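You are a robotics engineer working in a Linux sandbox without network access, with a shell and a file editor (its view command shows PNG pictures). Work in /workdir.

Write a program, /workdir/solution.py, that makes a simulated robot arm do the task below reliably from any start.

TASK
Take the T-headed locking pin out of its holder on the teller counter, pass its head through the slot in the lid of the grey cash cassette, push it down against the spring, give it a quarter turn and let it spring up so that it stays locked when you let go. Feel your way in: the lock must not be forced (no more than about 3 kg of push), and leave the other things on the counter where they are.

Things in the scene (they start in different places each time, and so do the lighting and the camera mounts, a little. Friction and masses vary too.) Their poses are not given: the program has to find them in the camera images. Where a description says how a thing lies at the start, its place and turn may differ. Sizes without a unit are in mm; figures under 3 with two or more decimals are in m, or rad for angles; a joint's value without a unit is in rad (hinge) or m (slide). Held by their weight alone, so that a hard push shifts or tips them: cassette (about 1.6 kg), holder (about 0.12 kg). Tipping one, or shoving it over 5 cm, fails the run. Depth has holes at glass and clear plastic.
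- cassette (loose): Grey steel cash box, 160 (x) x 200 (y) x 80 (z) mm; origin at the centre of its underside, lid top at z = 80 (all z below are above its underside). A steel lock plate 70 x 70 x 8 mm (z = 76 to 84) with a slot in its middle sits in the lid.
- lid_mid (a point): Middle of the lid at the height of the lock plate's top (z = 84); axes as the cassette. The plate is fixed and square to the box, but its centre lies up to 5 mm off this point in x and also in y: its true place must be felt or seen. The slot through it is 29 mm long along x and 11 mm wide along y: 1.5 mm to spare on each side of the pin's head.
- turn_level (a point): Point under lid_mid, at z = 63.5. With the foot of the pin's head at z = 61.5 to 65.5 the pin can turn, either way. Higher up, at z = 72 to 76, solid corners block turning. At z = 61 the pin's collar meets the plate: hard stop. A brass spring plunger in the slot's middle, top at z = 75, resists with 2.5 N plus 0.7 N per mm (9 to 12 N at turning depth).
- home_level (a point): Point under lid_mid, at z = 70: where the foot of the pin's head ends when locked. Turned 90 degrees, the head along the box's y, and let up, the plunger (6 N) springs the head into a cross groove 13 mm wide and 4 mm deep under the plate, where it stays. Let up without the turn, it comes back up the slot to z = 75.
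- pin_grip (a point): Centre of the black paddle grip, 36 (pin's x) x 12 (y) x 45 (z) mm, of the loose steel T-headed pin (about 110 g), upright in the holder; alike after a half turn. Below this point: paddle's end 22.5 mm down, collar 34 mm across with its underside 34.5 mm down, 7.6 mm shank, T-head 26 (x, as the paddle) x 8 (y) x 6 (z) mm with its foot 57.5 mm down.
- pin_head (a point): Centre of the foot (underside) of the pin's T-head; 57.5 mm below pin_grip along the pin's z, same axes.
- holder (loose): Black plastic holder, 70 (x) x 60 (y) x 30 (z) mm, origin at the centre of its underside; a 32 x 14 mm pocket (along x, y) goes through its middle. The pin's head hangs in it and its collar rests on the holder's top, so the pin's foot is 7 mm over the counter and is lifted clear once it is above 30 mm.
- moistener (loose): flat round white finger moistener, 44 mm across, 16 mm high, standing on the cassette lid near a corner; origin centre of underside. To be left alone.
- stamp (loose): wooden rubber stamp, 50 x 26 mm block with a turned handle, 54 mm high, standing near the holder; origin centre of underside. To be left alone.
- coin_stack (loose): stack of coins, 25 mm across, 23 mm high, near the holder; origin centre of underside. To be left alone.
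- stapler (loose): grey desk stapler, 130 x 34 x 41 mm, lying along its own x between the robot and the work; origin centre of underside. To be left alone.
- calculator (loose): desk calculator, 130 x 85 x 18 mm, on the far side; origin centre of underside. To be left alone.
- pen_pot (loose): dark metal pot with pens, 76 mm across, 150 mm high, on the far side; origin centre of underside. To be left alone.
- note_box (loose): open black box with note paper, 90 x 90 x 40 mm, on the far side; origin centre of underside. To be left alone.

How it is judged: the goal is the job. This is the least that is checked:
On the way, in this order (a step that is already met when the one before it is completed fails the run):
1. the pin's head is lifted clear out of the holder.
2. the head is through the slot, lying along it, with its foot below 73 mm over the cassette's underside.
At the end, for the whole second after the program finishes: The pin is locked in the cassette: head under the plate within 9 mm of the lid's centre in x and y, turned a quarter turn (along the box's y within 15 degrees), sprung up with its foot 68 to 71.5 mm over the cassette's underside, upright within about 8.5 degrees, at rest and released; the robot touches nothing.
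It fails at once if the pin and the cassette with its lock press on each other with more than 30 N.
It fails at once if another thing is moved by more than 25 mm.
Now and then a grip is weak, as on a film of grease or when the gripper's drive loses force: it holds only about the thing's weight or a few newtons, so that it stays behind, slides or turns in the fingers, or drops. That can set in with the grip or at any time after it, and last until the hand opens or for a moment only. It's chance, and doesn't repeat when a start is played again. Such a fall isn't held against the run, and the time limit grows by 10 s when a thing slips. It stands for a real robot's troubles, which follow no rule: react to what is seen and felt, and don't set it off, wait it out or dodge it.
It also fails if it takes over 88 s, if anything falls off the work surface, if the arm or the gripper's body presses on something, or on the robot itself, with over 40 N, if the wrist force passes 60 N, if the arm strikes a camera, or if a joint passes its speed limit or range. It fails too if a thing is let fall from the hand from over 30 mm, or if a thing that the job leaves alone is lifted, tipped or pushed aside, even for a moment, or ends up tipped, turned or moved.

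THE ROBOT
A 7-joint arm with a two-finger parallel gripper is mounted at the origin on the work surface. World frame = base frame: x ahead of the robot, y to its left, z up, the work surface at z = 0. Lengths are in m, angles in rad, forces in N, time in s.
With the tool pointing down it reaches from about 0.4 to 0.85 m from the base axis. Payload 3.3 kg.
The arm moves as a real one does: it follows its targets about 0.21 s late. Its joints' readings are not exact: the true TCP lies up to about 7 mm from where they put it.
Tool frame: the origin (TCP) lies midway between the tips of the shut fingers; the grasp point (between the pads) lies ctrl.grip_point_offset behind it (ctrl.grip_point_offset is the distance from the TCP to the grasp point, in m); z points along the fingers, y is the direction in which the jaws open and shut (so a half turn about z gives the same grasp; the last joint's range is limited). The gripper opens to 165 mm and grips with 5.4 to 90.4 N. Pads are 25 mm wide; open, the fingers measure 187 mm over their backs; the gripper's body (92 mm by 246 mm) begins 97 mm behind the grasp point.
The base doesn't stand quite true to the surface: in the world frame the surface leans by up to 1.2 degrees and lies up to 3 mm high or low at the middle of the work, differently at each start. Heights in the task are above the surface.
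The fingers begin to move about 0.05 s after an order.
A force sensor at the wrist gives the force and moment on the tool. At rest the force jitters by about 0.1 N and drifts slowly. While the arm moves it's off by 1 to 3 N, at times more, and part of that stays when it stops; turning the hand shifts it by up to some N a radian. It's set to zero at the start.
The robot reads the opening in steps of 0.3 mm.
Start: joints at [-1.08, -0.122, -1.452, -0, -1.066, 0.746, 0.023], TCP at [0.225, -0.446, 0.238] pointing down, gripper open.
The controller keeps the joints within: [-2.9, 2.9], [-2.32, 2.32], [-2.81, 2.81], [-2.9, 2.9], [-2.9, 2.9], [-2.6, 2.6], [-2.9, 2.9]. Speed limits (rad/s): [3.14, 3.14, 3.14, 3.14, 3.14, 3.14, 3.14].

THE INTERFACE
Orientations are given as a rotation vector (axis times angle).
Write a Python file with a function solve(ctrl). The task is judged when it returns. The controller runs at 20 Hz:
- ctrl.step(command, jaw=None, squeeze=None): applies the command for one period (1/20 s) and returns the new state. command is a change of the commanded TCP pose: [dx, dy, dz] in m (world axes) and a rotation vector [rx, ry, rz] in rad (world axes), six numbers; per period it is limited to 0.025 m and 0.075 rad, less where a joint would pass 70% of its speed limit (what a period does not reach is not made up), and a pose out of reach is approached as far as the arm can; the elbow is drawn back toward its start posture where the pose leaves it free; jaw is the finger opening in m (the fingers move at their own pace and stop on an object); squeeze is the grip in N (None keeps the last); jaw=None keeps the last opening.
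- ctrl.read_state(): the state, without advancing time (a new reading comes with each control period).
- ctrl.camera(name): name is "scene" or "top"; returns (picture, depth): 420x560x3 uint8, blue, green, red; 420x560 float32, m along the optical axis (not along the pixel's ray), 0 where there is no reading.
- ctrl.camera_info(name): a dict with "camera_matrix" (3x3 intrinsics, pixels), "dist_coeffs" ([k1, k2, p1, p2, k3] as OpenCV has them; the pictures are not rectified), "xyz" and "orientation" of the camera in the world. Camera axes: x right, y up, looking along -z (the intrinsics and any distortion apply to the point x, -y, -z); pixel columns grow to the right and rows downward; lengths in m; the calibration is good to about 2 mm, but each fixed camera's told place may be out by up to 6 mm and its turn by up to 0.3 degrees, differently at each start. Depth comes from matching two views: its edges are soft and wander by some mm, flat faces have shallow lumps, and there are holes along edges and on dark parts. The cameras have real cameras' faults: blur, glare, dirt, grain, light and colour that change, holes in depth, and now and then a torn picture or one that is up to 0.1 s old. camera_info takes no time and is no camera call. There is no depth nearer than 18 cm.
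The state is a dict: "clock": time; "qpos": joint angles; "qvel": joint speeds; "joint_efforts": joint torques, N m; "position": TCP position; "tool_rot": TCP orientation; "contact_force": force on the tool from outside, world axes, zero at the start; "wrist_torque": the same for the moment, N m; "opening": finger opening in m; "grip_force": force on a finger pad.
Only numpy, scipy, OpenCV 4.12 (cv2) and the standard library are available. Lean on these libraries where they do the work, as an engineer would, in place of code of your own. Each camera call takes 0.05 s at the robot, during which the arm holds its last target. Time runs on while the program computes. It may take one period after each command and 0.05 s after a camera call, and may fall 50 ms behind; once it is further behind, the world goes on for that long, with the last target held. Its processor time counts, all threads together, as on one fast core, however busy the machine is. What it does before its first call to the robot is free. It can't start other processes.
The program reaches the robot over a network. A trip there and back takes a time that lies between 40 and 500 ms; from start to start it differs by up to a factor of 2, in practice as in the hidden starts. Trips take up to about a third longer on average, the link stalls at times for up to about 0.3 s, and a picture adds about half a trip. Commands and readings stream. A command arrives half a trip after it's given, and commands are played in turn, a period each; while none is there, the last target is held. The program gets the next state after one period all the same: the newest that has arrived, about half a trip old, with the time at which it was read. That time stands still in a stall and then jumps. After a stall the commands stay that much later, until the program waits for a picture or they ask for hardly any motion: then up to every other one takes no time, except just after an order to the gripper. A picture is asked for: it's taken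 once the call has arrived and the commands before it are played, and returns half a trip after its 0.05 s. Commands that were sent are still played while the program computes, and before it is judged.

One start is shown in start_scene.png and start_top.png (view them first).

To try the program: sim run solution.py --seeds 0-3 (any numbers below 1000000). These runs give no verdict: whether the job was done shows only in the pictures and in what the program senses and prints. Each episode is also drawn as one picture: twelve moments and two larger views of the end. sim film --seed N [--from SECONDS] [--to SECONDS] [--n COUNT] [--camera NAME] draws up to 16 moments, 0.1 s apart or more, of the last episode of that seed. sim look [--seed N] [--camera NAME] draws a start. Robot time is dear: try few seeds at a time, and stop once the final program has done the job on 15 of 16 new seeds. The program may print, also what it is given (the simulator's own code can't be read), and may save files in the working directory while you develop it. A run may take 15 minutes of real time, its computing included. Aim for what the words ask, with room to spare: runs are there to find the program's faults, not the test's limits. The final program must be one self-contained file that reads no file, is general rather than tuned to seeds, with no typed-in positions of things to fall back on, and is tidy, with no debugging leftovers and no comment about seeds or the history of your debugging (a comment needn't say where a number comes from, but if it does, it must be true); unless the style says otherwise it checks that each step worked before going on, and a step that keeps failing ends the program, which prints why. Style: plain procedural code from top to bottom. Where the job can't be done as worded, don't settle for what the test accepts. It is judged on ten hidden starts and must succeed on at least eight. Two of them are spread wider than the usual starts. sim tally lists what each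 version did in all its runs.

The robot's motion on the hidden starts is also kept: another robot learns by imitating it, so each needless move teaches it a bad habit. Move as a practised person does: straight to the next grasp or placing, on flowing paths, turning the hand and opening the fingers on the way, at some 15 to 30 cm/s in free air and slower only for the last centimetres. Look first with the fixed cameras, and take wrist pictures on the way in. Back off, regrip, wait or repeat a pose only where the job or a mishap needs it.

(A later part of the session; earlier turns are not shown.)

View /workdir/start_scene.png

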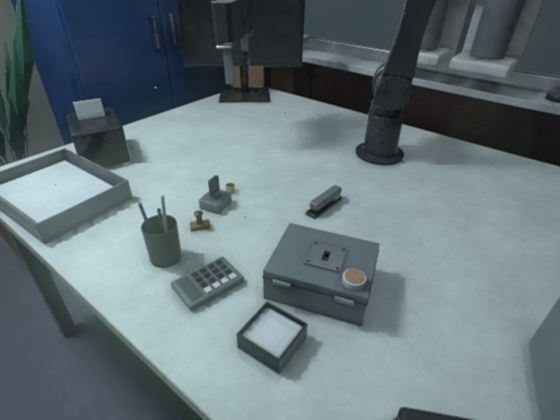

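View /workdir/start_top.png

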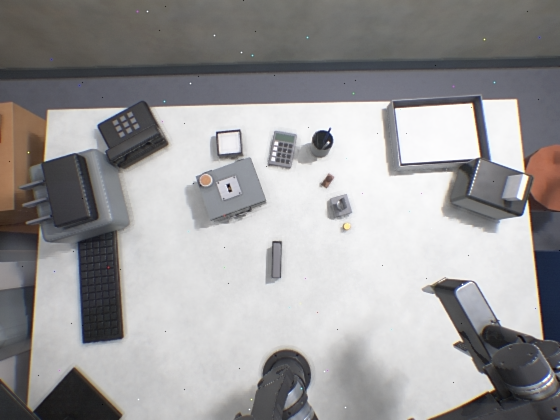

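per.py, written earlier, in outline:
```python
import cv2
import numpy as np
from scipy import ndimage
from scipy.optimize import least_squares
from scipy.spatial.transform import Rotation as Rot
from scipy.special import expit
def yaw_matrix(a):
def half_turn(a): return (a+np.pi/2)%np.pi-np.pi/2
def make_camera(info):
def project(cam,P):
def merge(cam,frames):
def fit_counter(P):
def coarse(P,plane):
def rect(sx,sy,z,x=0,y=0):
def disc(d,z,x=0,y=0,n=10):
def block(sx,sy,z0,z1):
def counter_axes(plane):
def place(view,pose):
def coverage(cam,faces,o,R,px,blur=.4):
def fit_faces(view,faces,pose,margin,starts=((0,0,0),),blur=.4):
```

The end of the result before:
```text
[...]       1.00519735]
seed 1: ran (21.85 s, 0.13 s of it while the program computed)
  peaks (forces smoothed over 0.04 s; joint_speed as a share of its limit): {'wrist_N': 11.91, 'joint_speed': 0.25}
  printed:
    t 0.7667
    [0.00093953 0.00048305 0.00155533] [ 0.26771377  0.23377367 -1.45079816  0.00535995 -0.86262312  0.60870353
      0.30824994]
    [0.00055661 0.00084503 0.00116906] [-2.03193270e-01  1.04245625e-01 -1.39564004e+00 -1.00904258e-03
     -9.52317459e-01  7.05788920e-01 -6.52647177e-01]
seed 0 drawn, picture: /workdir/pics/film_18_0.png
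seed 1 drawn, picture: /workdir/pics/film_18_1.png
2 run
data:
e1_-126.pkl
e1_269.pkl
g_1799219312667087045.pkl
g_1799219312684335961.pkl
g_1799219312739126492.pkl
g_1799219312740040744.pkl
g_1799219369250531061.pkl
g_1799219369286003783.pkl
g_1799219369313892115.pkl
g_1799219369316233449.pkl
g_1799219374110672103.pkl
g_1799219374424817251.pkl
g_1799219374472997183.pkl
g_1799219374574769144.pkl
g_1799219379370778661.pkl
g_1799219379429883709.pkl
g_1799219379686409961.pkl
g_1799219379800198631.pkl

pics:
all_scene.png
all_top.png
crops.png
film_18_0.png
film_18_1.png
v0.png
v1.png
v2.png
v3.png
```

```bash
cd /workdir; cat > v5.py <<'E'
from per import *
import pickle,glob
np.set_printoptions(suppress=True,linewidth=200,precision=2)
rows=[]
for f in sorted(glob.glob('data/e1*')):
    r=pickle.load(open(f,'rb')); row=[];row2=[]
    for tag,sh,s in r['shots']:
        for n,ro,w in(('scene',row,45),('top',row2,45)):
            u,v=project(r['V'][n]['cam'],s['position'][None])[0].astype(int)
            c=sh[n][0][v-w:v+w,u-w:u+w].astype(float); c=((c-c.min())/(c.max()-c.min()))**.7*255
            ro.append(cv2.resize(c,(480,480),interpolation=cv2.INTER_CUBIC).clip(0,255).astype(np.uint8))
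    rows+=[np.hstack(row),np.hstack(row2)]
    L=r['log']; last=max(i for i,l in enumerate(L) if l[0]=='touch')
    for i,(tag,p,R,s) in enumerate(L):
        if (i<last-12 and i%6==0) or (i>=last-12 and (i<last+12 or i%3==0)): print(tag,round(s['clock'],2),p*1000,(s['position']-p)*1000,s['contact_force'],s['wrist_torque'],round(s['opening']*1000,1),round(s['grip_force'],1))
cv2.imwrite('pics/e1.png',np.vstack(rows))
E
python3 v5.py
```

View /workdir/pics/e1.png

View /workdir/pics/film_18_0.png

```text
go 0.82 [ 224.99 -446.22  237.19] [-0.31 -0.49  0.06] [-0.02 -0.05  0.01] [ 0.   -0.    0.01] 165.1 0.0
go 1.12 [ 238.82 -424.08  234.08] [-11.94 -21.18   4.36] [-0.43 -0.56  0.3 ] [-0.05  0.05 -0.01] 117.0 0.0
go 1.43 [ 269.92 -374.29  227.07] [-26.88 -44.89   7.92] [ 1.21  0.17 -0.44] [-0.06  0.03 -0.02] 51.6 0.0
go 1.73 [ 313.77 -304.06  217.18] [-38.24 -64.16  10.8 ] [-0.77 -0.18 -0.04] [-0.03  0.02 -0.02] 49.9 0.0
go 2.02 [ 365.89 -220.61  205.43] [-47.   -79.45  13.03] [ 0.3   0.53 -0.41] [-0.03 -0.01 -0.01] 49.9 0.0
go 2.32 [ 421.76 -131.14  192.83] [-51.44 -86.13  14.  ] [2.46 1.54 0.06] [-0.01 -0.02 -0.02] 49.9 0.0
go 2.62 [476.88 -42.88 180.4 ] [-52.28 -83.57  12.44] [1.68 2.43 1.  ] [ 0.01 -0.03 -0.05] 49.9 0.0
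go 2.92 [526.74  36.96 169.16] [-46.88 -75.75  11.59] [1.06 2.33 0.48] [ 0.01 -0.06 -0.06] 49.9 0.0
go 3.22 [566.84 101.18 160.12] [-40.   -62.57  10.05] [ 2.63  3.69 -0.89] [ 0.04 -0.08 -0.06] 49.9 0.0
go 3.52 [592.68 142.55 154.29] [-26.34 -38.87   6.72] [ 0.2   4.36 -0.58] [ 0.06 -0.07 -0.08] 49.9 0.0
down 3.82 [600.06 154.38 152.12] [ -9.02 -12.18   3.63] [ 2.65  4.57 -0.42] [ 0.08 -0.07 -0.08] 49.9 0.0
down 4.12 [599.71 154.41 132.07] [-0.26 -1.18 19.79] [ 1.72  4.1  -0.32] [ 0.   -0.03 -0.08] 49.9 0.0
down 4.42 [599.09 154.45  96.4 ] [ 2.17  0.22 34.35] [1.72 3.36 0.83] [ 0.02 -0.04 -0.07] 49.9 0.0
down 4.72 [598.53 154.49  63.85] [ 1.43  0.35 31.27] [2.04 3.89 0.38] [ 0.02 -0.05 -0.09] 49.9 0.0
 5.02 [598.33 154.51  52.64] [ 0.88  0.4  13.  ] [1.54 3.61 0.08] [ 0.04 -0.05 -0.08] 49.9 0.0
 5.32 [598.33 154.51  52.64] [0.88 0.47 2.47] [1.66 4.13 0.2 ] [ 0.02 -0.04 -0.07] 49.9 0.0
grip 5.97 [598.33 154.51  52.64] [0.96 0.49 1.27] [1.53 4.19 0.17] [ 0.02 -0.03 -0.06] 49.9 0.0
grip 6.26 [598.33 154.51  52.64] [0.38 0.11 1.19] [ 0.37  9.18 -0.8 ] [0.56 0.13 0.07] 11.7 59.7
grip 6.56 [598.33 154.51  52.64] [0.86 0.99 0.96] [ 1.81  3.86 -0.9 ] [ 0.02 -0.06 -0.07] 11.7 59.7
grip 6.86 [598.33 154.51  52.64] [0.64 0.93 0.93] [ 1.91  4.42 -0.25] [ 0.07 -0.08 -0.08] 11.7 59.7
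lift 7.51 [598.34 154.51  53.2 ] [0.44 0.63 0.36] [1.86 4.42 0.76] [ 0.18 -0.11 -0.06] 11.7 59.7
lift 7.81 [598.72 154.48  75.25] [ -0.92   0.24 -20.48] [ 1.45  4.24 -1.13] [ 0.05 -0.04 -0.08] 11.7 59.7
lift 8.11 [599.4  154.43 114.49] [ -0.15   0.53 -35.24] [ 1.72  4.31 -1.18] [ 0.03 -0.04 -0.07] 11.7 59.7
lift 8.41 [600.03 154.38 150.3 ] [  0.63   0.52 -31.76] [ 2.36  3.85 -0.61] [ 0.02 -0.04 -0.07] 11.7 59.7
carry 8.71 [600.18 153.84 162.61] [  1.01   0.96 -11.02] [ 1.73  3.81 -0.93] [-0.01 -0.04 -0.06] 11.7 59.7
carry 9.01 [597.65 131.26 161.99] [ 3.04 20.57  0.59] [ 1.13  4.56 -2.  ] [ 0.07 -0.01 -0.08] 11.7 59.7
carry 9.31 [592.33  83.68 160.69] [ 6.19 43.51  3.67] [ 1.98  5.03 -1.3 ] [ 0.08 -0.05 -0.08] 11.7 59.7
carry 9.6 [585.5   22.64 159.01] [ 8.09 58.42  4.2 ] [ 1.22  5.63 -0.52] [ 0.03 -0.05 -0.07] 11.7 59.7
carry 9.91 [578.46 -40.31 157.29] [ 8.43 59.17  4.3 ] [ 1.42  5.12 -1.25] [ 0.01 -0.02 -0.09] 11.7 59.7
carry 10.2 [572.49 -93.66 155.83] [ 7.62 51.71  4.13] [1.42 5.8  0.22] [ 0.01 -0.03 -0.09] 11.7 59.7
carry 10.5 [ 568.89 -125.85  154.94] [ 4.33 30.66  4.11] [ 1.79  5.14 -1.39] [-0.01 -0.03 -0.09] 11.7 59.7
 10.8 [ 568.38 -130.42  154.82] [-0.52  5.39  2.46] [ 0.46  5.78 -1.12] [-0.05 -0.02 -0.1 ] 11.7 59.7
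 11.11 [ 568.38 -130.42  154.82] [0.27 0.9  1.27] [ 1.05  6.11 -0.93] [ 0.02 -0.05 -0.1 ] 11.7 59.7
 11.73 [ 567.64 -128.92  153.45] [ 1.46 -0.98  2.55] [ 1.02  5.89 -1.16] [-0.   -0.04 -0.11] 11.7 59.7
 12.04 [ 563.62 -120.78  146.01] [ 5.53 -8.    8.02] [ 1.51  5.62 -0.93] [-0.01 -0.02 -0.09] 11.7 59.7
 12.33 [ 560.44 -114.35  140.14] [ 4.61 -6.31  6.74] [ 1.39  5.45 -0.95] [ 0.04 -0.02 -0.09] 11.7 59.7
 12.63 [ 560.35 -114.16  139.97] [ 1.43 -0.1   2.05] [ 0.83  6.06 -0.58] [ 0.02 -0.02 -0.1 ] 11.7 59.7
 12.93 [ 560.35 -114.16  139.97] [1.08 1.25 1.35] [ 0.92  6.06 -0.81] [ 0.01 -0.03 -0.1 ] 11.7 59.7
touch 13.24 [ 560.34 -114.16  138.97] [0.79 0.44 2.12] [ 1.09  5.92 -0.75] [ 0.02 -0.05 -0.09] 11.7 59.7
touch 13.54 [ 560.32 -114.16  137.78] [ 0.38 -0.24  2.41] [ 1.    6.03 -0.77] [ 0.04 -0.03 -0.08] 11.7 59.7
touch 13.83 [ 560.29 -114.16  136.58] [ 0.08 -0.26  2.58] [ 1.16  5.85 -1.09] [ 0.03 -0.03 -0.11] 11.7 59.7
touch 14.14 [ 560.27 -114.16  135.38] [0.69 0.28 2.8 ] [ 0.88  6.01 -0.88] [ 0.01 -0.05 -0.12] 11.7 59.7
touch 14.43 [ 560.25 -114.16  134.18] [0.87 0.45 3.02] [ 0.91  6.04 -1.09] [ 0.02 -0.03 -0.11] 11.7 59.7
touch 14.74 [ 560.23 -114.16  132.98] [0.82 0.46 2.59] [ 0.88  5.87 -0.74] [ 0.   -0.04 -0.1 ] 11.7 59.7
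touch 15.03 [ 560.21 -114.15  131.78] [0.79 0.47 2.38] [ 0.97  5.8  -0.85] [ 0.02 -0.03 -0.1 ] 11.7 59.7
touch 15.24 [ 560.2  -114.15  130.98] [0.79 0.47 2.32] [ 1.01  5.96 -0.99] [ 0.03 -0.03 -0.09] 11.7 59.7
touch 15.28 [ 560.19 -114.15  130.78] [0.79 0.47 2.36] [ 0.87  5.92 -1.09] [-0.01 -0.04 -0.1 ] 11.7 59.7
touch 15.33 [ 560.19 -114.15  130.58] [0.8  0.47 2.36] [ 0.93  5.84 -1.08] [ 0.02 -0.01 -0.09] 11.7 59.7
touch 15.38 [ 560.19 -114.15  130.38] [0.79 0.47 2.35] [ 1.13  5.72 -0.85] [ 0.02 -0.03 -0.1 ] 11.7 59.7
touch 15.44 [ 560.18 -114.15  130.18] [0.8  0.48 2.33] [ 1.04  5.8  -0.71] [ 0.01 -0.05 -0.1 ] 11.7 59.7
touch 15.49 [ 560.18 -114.15  129.98] [0.8  0.48 2.33] [ 1.01  5.8  -0.94] [-0.   -0.03 -0.09] 11.7 59.7
touch 15.54 [ 560.18 -114.15  129.78] [0.79 0.47 2.33] [ 0.95  5.85 -0.97] [ 0.02 -0.03 -0.1 ] 11.7 59.7
touch 15.58 [ 560.17 -114.15  129.58] [0.8  0.48 2.36] [ 0.81  5.62 -1.06] [ 0.01 -0.05 -0.08] 11.7 59.7
touch 15.63 [ 560.17 -114.15  129.38] [0.79 0.48 2.36] [ 0.88  5.77 -1.14] [ 0.01 -0.03 -0.09] 11.7 59.7
touch 15.68 [ 560.17 -114.15  129.18] [0.79 0.47 2.37] [ 0.87  5.96 -1.13] [ 0.01 -0.04 -0.1 ] 11.7 59.7
touch 15.74 [ 560.16 -114.15  128.98] [0.79 0.48 2.49] [0.77 6.03 0.62] [ 0.03 -0.   -0.11] 11.7 59.7
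touch 15.79 [ 560.16 -114.15  128.78] [0.79 0.48 2.68] [0.93 5.91 1.69] [ 0.04 -0.02 -0.1 ] 11.7 59.7
touch 15.84 [ 560.16 -114.15  128.58] [0.8  0.48 2.87] [0.87 5.83 2.63] [ 0.03 -0.02 -0.09] 11.7 59.7
hold 15.88 [ 560.16 -114.15  128.58] [0.8  0.47 2.86] [0.81 5.91 3.54] [ 0.06 -0.02 -0.08] 11.7 59.7
hold 15.93 [ 560.16 -114.15  128.58] [0.79 0.47 2.84] [0.83 5.94 4.73] [ 0.03 -0.01 -0.1 ] 11.7 59.7
hold 15.99 [ 560.16 -114.15  128.58] [0.79 0.48 2.82] [0.98 5.82 6.14] [ 0.05 -0.03 -0.08] 11.7 59.7
hold 16.04 [ 560.16 -114.15  128.58] [0.79 0.47 2.81] [0.74 5.96 6.69] [ 0.07  0.02 -0.11] 11.7 59.7
hold 16.08 [ 560.16 -114.15  128.58] [0.79 0.47 2.81] [0.72 5.92 7.24] [ 0.08  0.04 -0.1 ] 11.7 59.7
hold 16.14 [ 560.16 -114.15  128.58] [0.79 0.47 2.8 ] [0.56 6.   7.5 ] [ 0.09  0.08 -0.1 ] 11.7 59.7
hold 16.19 [ 560.16 -114.15  128.58] [0.8  0.47 2.8 ] [0.63 5.94 7.77] [ 0.08  0.08 -0.09] 11.7 59.7
hold 16.24 [ 560.16 -114.15  128.58] [0.8  0.47 2.8 ] [0.42 6.01 7.98] [ 0.09  0.1  -0.09] 11.7 59.7
hold 16.29 [ 560.16 -114.15  128.58] [0.8  0.47 2.8 ] [0.54 6.02 7.98] [ 0.09  0.11 -0.1 ] 11.7 59.7
hold 16.34 [ 560.16 -114.15  128.58] [0.8  0.47 2.8 ] [0.53 5.94 7.93] [ 0.09  0.09 -0.1 ] 11.7 59.7
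hold 16.39 [ 560.16 -114.15  128.58] [0.79 0.47 2.79] [0.42 6.06 7.98] [ 0.1   0.1  -0.09] 11.7 59.7
hold 16.53 [ 560.16 -114.15  128.58] [0.8  0.47 2.8 ] [0.49 6.1  8.  ] [ 0.08  0.1  -0.09] 11.7 59.7
slide 17.02 [ 560.15 -114.14  128.58] [0.81 0.45 2.79] [0.33 6.01 8.  ] [ 0.09  0.12 -0.08] 11.7 59.7
slide 17.17 [ 560.05 -113.93  128.58] [0.9  0.25 2.79] [0.38 5.81 8.01] [ 0.09  0.11 -0.1 ] 11.7 59.7
slide 17.32 [ 559.86 -113.53  128.58] [ 1.09 -0.15  2.78] [0.44 6.01 8.53] [ 0.09  0.09 -0.09] 11.7 59.7
slide 17.48 [ 559.6  -112.98  128.59] [ 1.36 -0.67  2.76] [ 0.28  5.59 10.1 ] [-0.04  0.17 -0.1 ] 11.7 59.7
slide 17.62 [ 559.29 -112.34  128.59] [ 1.67 -1.24  2.73] [-0.    4.59 12.03] [-0.31  0.24 -0.07] 11.7 59.7
slide 17.77 [ 558.97 -111.67  128.6 ] [ 1.97 -1.87  2.73] [ 0.14  4.33 11.69] [-0.36  0.18 -0.09] 11.7 59.7
slide 17.92 [ 558.66 -111.01  128.61] [ 2.25 -2.46  2.73] [ 0.81  4.45 11.37] [-0.41  0.08 -0.09] 11.7 59.7
slide 18.07 [ 558.38 -110.43  128.61] [ 2.5  -2.99  2.73] [ 0.77  4.45 11.23] [-0.42  0.02 -0.08] 11.7 59.7
slide 18.23 [ 558.16 -109.97  128.62] [ 2.69 -3.35  2.74] [ 0.61  3.6  11.11] [-0.63  0.07 -0.08] 11.7 59.7
slide 18.37 [ 558.03 -109.7   128.62] [ 2.83 -3.38  2.74] [ 0.82  3.45 11.07] [-0.62  0.09 -0.1 ] 11.7 59.7
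hold 18.52 [ 558.   -109.64  128.62] [ 2.88 -3.09  2.74] [ 0.61  3.46 11.05] [-0.65  0.07 -0.09] 11.7 59.7
hold 18.67 [ 558.   -109.64  128.62] [ 2.9  -2.87  2.74] [ 0.65  3.36 10.83] [-0.66  0.09 -0.1 ] 11.7 59.7
hold 18.82 [ 558.   -109.64  128.62] [ 2.91 -2.8   2.74] [ 0.73  3.32 10.97] [-0.69  0.1  -0.09] 11.7 59.7
hold 18.97 [ 558.   -109.64  128.62] [ 2.9  -2.79  2.74] [ 0.68  3.29 10.9 ] [-0.69  0.08 -0.09] 11.7 59.7
up 19.12 [ 558.01 -109.64  129.23] [ 2.89 -2.79  2.13] [ 0.46  3.24 10.79] [-0.68  0.09 -0.08] 11.7 59.7
up 19.27 [ 558.04 -109.64  130.78] [ 2.87 -2.79  0.58] [ 0.66  3.26 10.45] [-0.7   0.09 -0.08] 11.7 59.7
up 19.43 [ 558.07 -109.65  132.87] [ 2.84 -2.74 -1.49] [0.83 3.77 9.53] [-0.56  0.06 -0.09] 11.7 59.7
up 19.57 [ 558.11 -109.65  135.1 ] [ 2.78 -2.61 -3.7 ] [1.27 4.04 7.56] [-0.46 -0.1  -0.1 ] 11.7 59.7
up 19.73 [ 558.14 -109.65  137.06] [ 1.6   0.07 -5.55] [1.35 5.71 0.06] [ 0.01 -0.14 -0.09] 11.7 59.7
up 19.88 [ 558.17 -109.65  138.34] [-1.25  1.13 -5.27] [ 0.94  5.83 -1.38] [ 0.01 -0.01 -0.09] 11.7 59.7
 20.02 [ 558.17 -109.65  138.62] [ 0.35  0.6  -2.2 ] [ 0.69  6.   -1.28] [ 0.02 -0.05 -0.09] 11.7 59.7
 20.18 [ 558.17 -109.65  138.62] [1.02 0.11 0.03] [ 0.73  6.06 -0.8 ] [ 0.03 -0.04 -0.1 ] 11.7 59.7
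 20.32 [ 558.17 -109.65  138.62] [0.89 0.17 0.84] [ 0.91  5.93 -1.12] [ 0.01 -0.05 -0.1 ] 11.7 59.7
 20.48 [ 558.17 -109.65  138.62] [0.8  0.19 1.1 ] [ 0.93  5.99 -1.3 ] [ 0.02 -0.04 -0.09] 11.7 59.7
go 0.72 [ 226.33 -445.43  237.2 ] [-0.19 -0.3   0.06] [-0.    0.04  0.03] [0.   0.   0.01] 165.1 0.0
go 1.02 [ 234.8  -432.06  234.42] [ -7.91 -13.51   3.86] [ 0.18 -0.14  0.19] [-0.02  0.02 -0.02] 112.5 0.0
go 1.32 [ 253.84 -401.99  228.15] [-17.73 -27.4    7.  ] [-1.63 -0.28 -0.37] [-0.03  0.05 -0.01] 51.3 0.0
go 1.62 [ 280.69 -359.57  219.32] [-23.59 -37.4    9.07] [-1.64  0.53  0.45] [-0.    0.06 -0.01] 49.9 0.0
go 1.92 [ 312.6  -309.17  208.82] [-27.82 -44.55  10.59] [-1.59 -0.22  0.38] [ 0.    0.09 -0.02] 49.9 0.0
go 2.22 [ 346.81 -255.14  197.56] [-29.79 -47.99  11.34] [-4.61 -1.09  0.3 ] [-0.03  0.13 -0.03] 49.9 0.0
go 2.52 [ 380.56 -201.84  186.46] [-28.6  -46.24  11.23] [-4.92 -0.77 -0.34] [-0.01  0.11 -0.02] 49.9 0.0
go 2.82 [ 411.09 -153.62  176.41] [-27.28 -41.51  11.18] [-5.43 -1.34 -0.08] [-0.07  0.2  -0.04] 49.9 0.0
go 3.12 [ 435.65 -114.83  168.33] [-22.68 -33.22   9.52] [-5.81 -2.37 -0.38] [-0.1   0.2  -0.05] 49.9 0.0
go 3.42 [451.47 -89.84 163.13] [-16.62 -21.05   5.04] [-7.69 -3.29  0.36] [-0.1   0.21 -0.04] 49.9 0.0
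down 3.72 [455.99 -82.69 161.13] [-5.42 -7.2   2.97] [-7.12 -3.67 -0.17] [-0.12  0.22 -0.07] 49.9 0.0
down 4.02 [455.92 -82.43 141.08] [ 0.63 -1.88 20.35] [-7.04 -3.51  1.11] [-0.16  0.2  -0.08] 49.9 0.0
down 4.32 [455.8  -81.96 105.41] [ 0.   -1.25 32.12] [-7.04 -3.88  0.19] [-0.14  0.23 -0.06] 49.9 0.0
down 4.62 [455.7  -81.53  72.86] [-0.45 -0.99 29.31] [-7.16 -4.21 -0.11] [-0.16  0.26 -0.06] 49.9 0.0
 4.92 [455.66 -81.38  61.65] [-0.73 -0.7  11.31] [-6.87 -3.87 -0.23] [-0.17  0.23 -0.06] 49.9 0.0
 5.22 [455.66 -81.38  61.65] [-0.56 -0.62  2.26] [-7.06 -4.24  0.13] [-0.17  0.24 -0.07] 49.9 0.0
grip 5.78 [455.66 -81.38  61.65] [-0.6  -0.54  1.25] [-7.15 -4.09  0.1 ] [-0.17  0.22 -0.06] 49.9 0.0
grip 6.08 [455.66 -81.38  61.65] [-0.82 -0.48  1.15] [-7.51 -4.18  0.06] [-0.29  0.25 -0.07] 11.7 59.6
grip 6.38 [455.66 -81.38  61.65] [-0.79 -0.33  1.16] [-7.23 -3.95  0.08] [-0.19  0.27 -0.05] 11.7 59.6
grip 6.68 [455.66 -81.38  61.65] [-0.8  -0.33  1.16] [-7.08 -4.01  0.63] [-0.19  0.27 -0.06] 11.7 59.6
lift 7.25 [455.66 -81.39  62.21] [-0.8  -0.31  0.58] [-7.32 -3.88  1.64] [-0.17  0.26 -0.05] 11.7 59.6
lift 7.55 [455.73 -81.68  84.26] [ -1.34  -0.05 -20.49] [-6.7  -3.71 -2.17] [-0.16  0.24 -0.07] 11.7 59.6
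lift 7.85 [455.86 -82.2  123.5 ] [ -0.48   0.22 -32.98] [-6.61 -3.82 -1.02] [-0.17  0.22 -0.06] 11.7 60.0
lift 8.15 [455.98 -82.67 159.31] [ -0.2    0.03 -29.67] [-7.89 -4.41 -1.11] [-0.17  0.24 -0.06] 11.7 60.0
carry 8.45 [456.07 -82.19 171.63] [-0.38 -1.16 -9.86] [-7.71 -4.03 -0.35] [-0.18  0.24 -0.05] 11.7 60.0
carry 8.75 [458.14 -54.46 171.36] [ -3.04 -27.28   0.24] [-7.01 -6.23 -1.08] [-0.43  0.27 -0.08] 11.7 60.0
carry 9.05 [462.49   3.95 170.78] [ -3.66 -52.9    3.09] [-7.7  -4.84 -0.62] [-0.21  0.25 -0.05] 11.7 60.0
carry 9.35 [468.07  78.88 170.03] [ -6.55 -68.02   3.13] [-6.22 -3.15 -1.43] [-0.16  0.23 -0.04] 11.7 60.0
carry 9.65 [473.83 156.17 169.26] [ -5.99 -71.87   3.13] [-4.74 -2.3  -0.67] [-0.03  0.18 -0.02] 11.7 60.0
carry 9.95 [478.71 221.66 168.61] [ -6.28 -71.82   3.18] [-5.72 -0.87 -1.61] [-0.06  0.16 -0.05] 11.7 60.0
carry 10.25 [481.65 261.19 168.22] [ -4.61 -45.25   2.98] [-5.75  0.11 -0.94] [ 0.01  0.13 -0.04] 11.7 60.0
 10.55 [482.07 266.8  168.17] [ -2.65 -10.59   2.51] [-3.59  0.14 -0.67] [ 0.05  0.13 -0.02] 11.7 60.0
 10.85 [482.07 266.8  168.17] [-1.14 -1.67  1.65] [-3.97 -0.49 -1.09] [-0.    0.13 -0.02] 11.7 60.0
 11.42 [482.84 268.29 166.8 ] [-1.52 -2.18  2.56] [-3.98 -0.7  -1.1 ] [-0.01  0.13 -0.03] 11.7 60.0
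 11.72 [487.02 276.36 159.38] [-4.52 -7.48  7.36] [-3.99 -0.91 -0.76] [-0.01  0.12 -0.04] 11.7 60.0
 12.02 [490.32 282.74 153.52] [-3.56 -5.98  6.07] [-3.76 -0.73 -1.46] [-0.01  0.11 -0.03] 11.7 60.0
 12.32 [490.41 282.92 153.35] [-1.13 -1.26  1.76] [-3.79 -0.17 -1.21] [-0.02  0.11  0.  ] 11.7 60.0
 12.62 [490.41 282.92 153.35] [-0.71 -0.62  1.33] [-3.82 -0.31 -0.88] [-0.01  0.12 -0.02] 11.7 60.0
touch 12.92 [490.41 282.93 152.35] [-0.58 -0.51  2.21] [-3.9  -0.39 -1.02] [-0.02  0.12 -0.02] 11.7 60.0
touch 13.22 [490.41 282.95 151.15] [-0.   -0.16  3.24] [-3.87 -0.4  -0.83] [ 0.    0.14 -0.02] 11.7 60.0
touch 13.52 [490.4  282.96 149.95] [-0.1  -0.21  3.13] [-4.11 -0.02 -0.86] [-0.02  0.13 -0.02] 11.7 60.0
touch 13.82 [490.4  282.98 148.75] [-0.6  -0.51  2.39] [-3.79 -0.52 -1.01] [-0.02  0.12 -0.  ] 11.7 60.0
touch 14.12 [490.39 282.99 147.55] [-0.68 -0.55  2.28] [-3.77 -0.42 -0.79] [-0.02  0.12 -0.02] 11.7 60.0
touch 14.42 [490.39 283.01 146.35] [-0.7  -0.56  2.27] [-3.79 -0.22 -0.85] [-0.    0.12 -0.03] 11.7 60.0
touch 14.57 [490.39 283.02 145.75] [-0.69 -0.56  2.27] [-3.84 -0.5  -0.74] [-0.02  0.11 -0.03] 11.7 60.0
touch 14.62 [490.39 283.02 145.55] [-0.69 -0.56  2.27] [-3.87 -0.47 -0.87] [-0.04  0.11 -0.02] 11.7 60.0
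touch 14.67 [490.39 283.02 145.35] [-0.7  -0.56  2.26] [-3.87 -0.49 -0.88] [-0.03  0.11 -0.03] 11.7 60.0
touch 14.72 [490.39 283.03 145.15] [-0.7  -0.56  2.26] [-3.84 -0.53 -0.92] [-0.01  0.12 -0.04] 11.7 60.0
touch 14.77 [490.39 283.03 144.95] [-0.7  -0.56  2.26] [-3.76 -0.3  -0.84] [-0.01  0.12 -0.03] 11.7 60.0
touch 14.82 [490.39 283.03 144.75] [-0.7  -0.56  2.26] [-3.93 -0.34 -0.91] [-0.01  0.14 -0.02] 11.7 60.0
touch 14.87 [490.38 283.03 144.55] [-0.7  -0.56  2.27] [-3.98 -0.33 -1.13] [-0.01  0.11 -0.02] 11.7 60.0
touch 14.92 [490.38 283.04 144.35] [-0.68 -0.59  2.26] [-3.77 -0.59 -1.08] [-0.03  0.12 -0.02] 11.7 60.0
touch 14.97 [490.38 283.04 144.15] [-0.67 -0.61  2.26] [-3.91 -0.42 -0.85] [-0.01  0.11 -0.03] 11.7 60.0
touch 15.02 [490.38 283.04 143.95] [-0.67 -0.61  2.27] [-4.04 -0.52 -1.07] [-0.01  0.11 -0.03] 11.7 60.0
touch 15.07 [490.38 283.04 143.75] [-0.67 -0.61  2.38] [-4.06 -0.29  0.35] [-0.02  0.15 -0.02] 11.7 60.0
touch 15.12 [490.38 283.05 143.55] [-0.67 -0.61  2.55] [-4.04 -0.34  1.13] [ 0.02  0.16 -0.01] 11.7 60.0
touch 15.17 [490.38 283.05 143.35] [-0.68 -0.61  2.71] [-4.21 -0.22  2.07] [ 0.01  0.17 -0.03] 11.7 60.0
hold 15.22 [490.38 283.05 143.35] [-0.68 -0.62  2.68] [-4.11 -0.23  2.93] [ 0.02  0.18 -0.01] 11.7 60.0
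hold 15.27 [490.38 283.05 143.35] [-0.69 -0.61  2.65] [-4.11 -0.3   4.1 ] [ 0.01  0.16 -0.02] 11.7 60.0
hold 15.32 [490.38 283.05 143.35] [-0.71 -0.6   2.61] [-4.1  -0.39  5.14] [-0.    0.16 -0.02] 11.7 60.0
hold 15.37 [490.38 283.05 143.35] [-0.72 -0.59  2.59] [-4.21 -0.25  5.93] [-0.01  0.14 -0.02] 11.7 60.0
hold 15.42 [490.38 283.05 143.35] [-0.72 -0.59  2.58] [-4.43 -0.45  6.43] [-0.03  0.15 -0.04] 11.7 60.0
hold 15.47 [490.38 283.05 143.35] [-0.72 -0.59  2.57] [-4.21 -0.48  6.63] [-0.06  0.18 -0.01] 11.7 60.0
hold 15.52 [490.38 283.05 143.35] [-0.71 -0.58  2.57] [-4.4  -0.59  6.83] [-0.06  0.19 -0.01] 11.7 60.0
hold 15.57 [490.38 283.05 143.35] [-0.72 -0.58  2.56] [-4.28 -0.44  6.87] [-0.06  0.19 -0.03] 11.7 60.0
hold 15.62 [490.38 283.05 143.35] [-0.72 -0.58  2.57] [-4.28 -0.55  7.01] [-0.08  0.17 -0.02] 11.7 60.0
hold 15.67 [490.38 283.05 143.35] [-0.71 -0.58  2.56] [-4.38 -0.51  6.89] [-0.06  0.19 -0.03] 11.7 60.0
hold 15.72 [490.38 283.05 143.35] [-0.72 -0.58  2.56] [-4.3  -0.48  6.96] [-0.07  0.21 -0.03] 11.7 60.0
hold 15.77 [490.38 283.05 143.35] [-0.71 -0.57  2.57] [-4.36 -0.6   7.09] [-0.06  0.21 -0.03] 11.7 60.0
hold 15.92 [490.38 283.05 143.35] [-0.72 -0.58  2.56] [-4.41 -0.59  6.98] [-0.05  0.2  -0.02] 11.7 60.0
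slide 16.33 [490.41 283.11 143.35] [-0.75 -0.63  2.56] [-4.41 -0.54  7.03] [-0.07  0.19 -0.03] 11.7 60.0
slide 16.4 [490.55 283.38 143.35] [-0.89 -0.9   2.56] [-4.45 -0.56  6.94] [-0.08  0.21 -0.04] 11.7 60.0
slide 16.63 [490.79 283.82 143.36] [-1.13 -1.35  2.55] [-4.34 -0.65  6.97] [-0.09  0.19 -0.02] 11.7 60.0
slide 16.78 [491.09 284.4  143.37] [-1.43 -1.86  2.51] [-4.62 -0.91  8.61] [-0.19  0.24 -0.03] 11.7 60.0
slide 16.93 [491.43 285.04 143.37] [-1.77 -2.42  2.41] [-5.05 -1.52 12.65] [-0.37  0.39 -0.02] 11.7 60.0
slide 17.08 [491.78 285.7  143.38] [-2.09 -2.99  2.38] [-5.36 -2.07 13.7 ] [-0.54  0.5  -0.03] 11.7 60.0
slide 17.23 [492.11 286.32 143.39] [-2.34 -3.54  2.37] [-5.98 -2.46 14.09] [-0.63  0.61 -0.04] 11.7 60.0
slide 17.38 [492.39 286.86 143.39] [-2.05 -3.54  2.37] [-5.46 -2.27 13.57] [-0.63  0.57 -0.05] 11.7 60.0
slide 17.53 [492.6  287.26 143.4 ] [-1.88 -3.61  2.36] [-5.66 -2.28 13.08] [-0.62  0.54 -0.04] 11.7 60.0
slide 17.68 [492.71 287.46 143.4 ] [-1.72 -3.58  2.36] [-6.32 -2.22 13.65] [-0.59  0.61 -0.05] 11.7 60.0
hold 17.83 [492.71 287.47 143.4 ] [-1.38 -3.25  2.37] [-6.   -2.2  13.53] [-0.63  0.59 -0.04] 11.7 60.0
hold 17.98 [492.71 287.47 143.4 ] [-1.35 -3.25  2.37] [-6.13 -2.25 13.64] [-0.63  0.63 -0.05] 11.7 60.0
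hold 18.13 [492.71 287.47 143.4 ] [-1.27 -3.17  2.36] [-5.86 -2.   13.5 ] [-0.58  0.57 -0.05] 11.7 60.0
up 18.28 [492.71 287.47 143.47] [-1.26 -3.16  2.29] [-5.77 -2.19 13.69] [-0.62  0.59 -0.03] 11.7 60.0
up 18.43 [492.72 287.46 144.44] [-1.26 -3.14  1.33] [-5.96 -2.24 13.37] [-0.63  0.6  -0.05] 11.7 60.0
up 18.58 [492.72 287.43 146.22] [-1.21 -3.09 -0.4 ] [-5.61 -2.12 11.56] [-0.56  0.52 -0.03] 11.7 60.0
up 18.73 [492.73 287.41 148.4 ] [-1.17 -3.07 -2.48] [-4.86 -1.49  7.12] [-0.37  0.33 -0.05] 11.7 60.0
up 18.88 [492.74 287.38 150.58] [-1.06 -2.91 -4.45] [-3.82 -0.72  0.39] [-0.1   0.12 -0.02] 11.7 60.0
up 19.03 [492.74 287.35 152.36] [-0.28 -0.95 -4.6 ] [-4.01 -0.63 -1.16] [-0.04  0.11 -0.02] 11.7 60.0
up 19.18 [492.75 287.34 153.33] [-0.69  0.06 -2.85] [-4.3  -0.26 -0.77] [-0.    0.14 -0.03] 11.7 60.0
 19.33 [492.75 287.34 153.4 ] [-0.83  0.02 -1.07] [-4.07 -0.41 -1.44] [-0.02  0.12 -0.03] 11.7 60.0
 19.48 [492.75 287.34 153.4 ] [-0.99  0.03 -0.18] [-3.95 -0.29 -1.34] [-0.01  0.13 -0.03] 11.7 60.0
 19.63 [492.75 287.34 153.4 ] [-1.08 -0.01  0.11] [-3.74 -0.06 -1.13] [ 0.01  0.13 -0.03] 11.7 60.0
```

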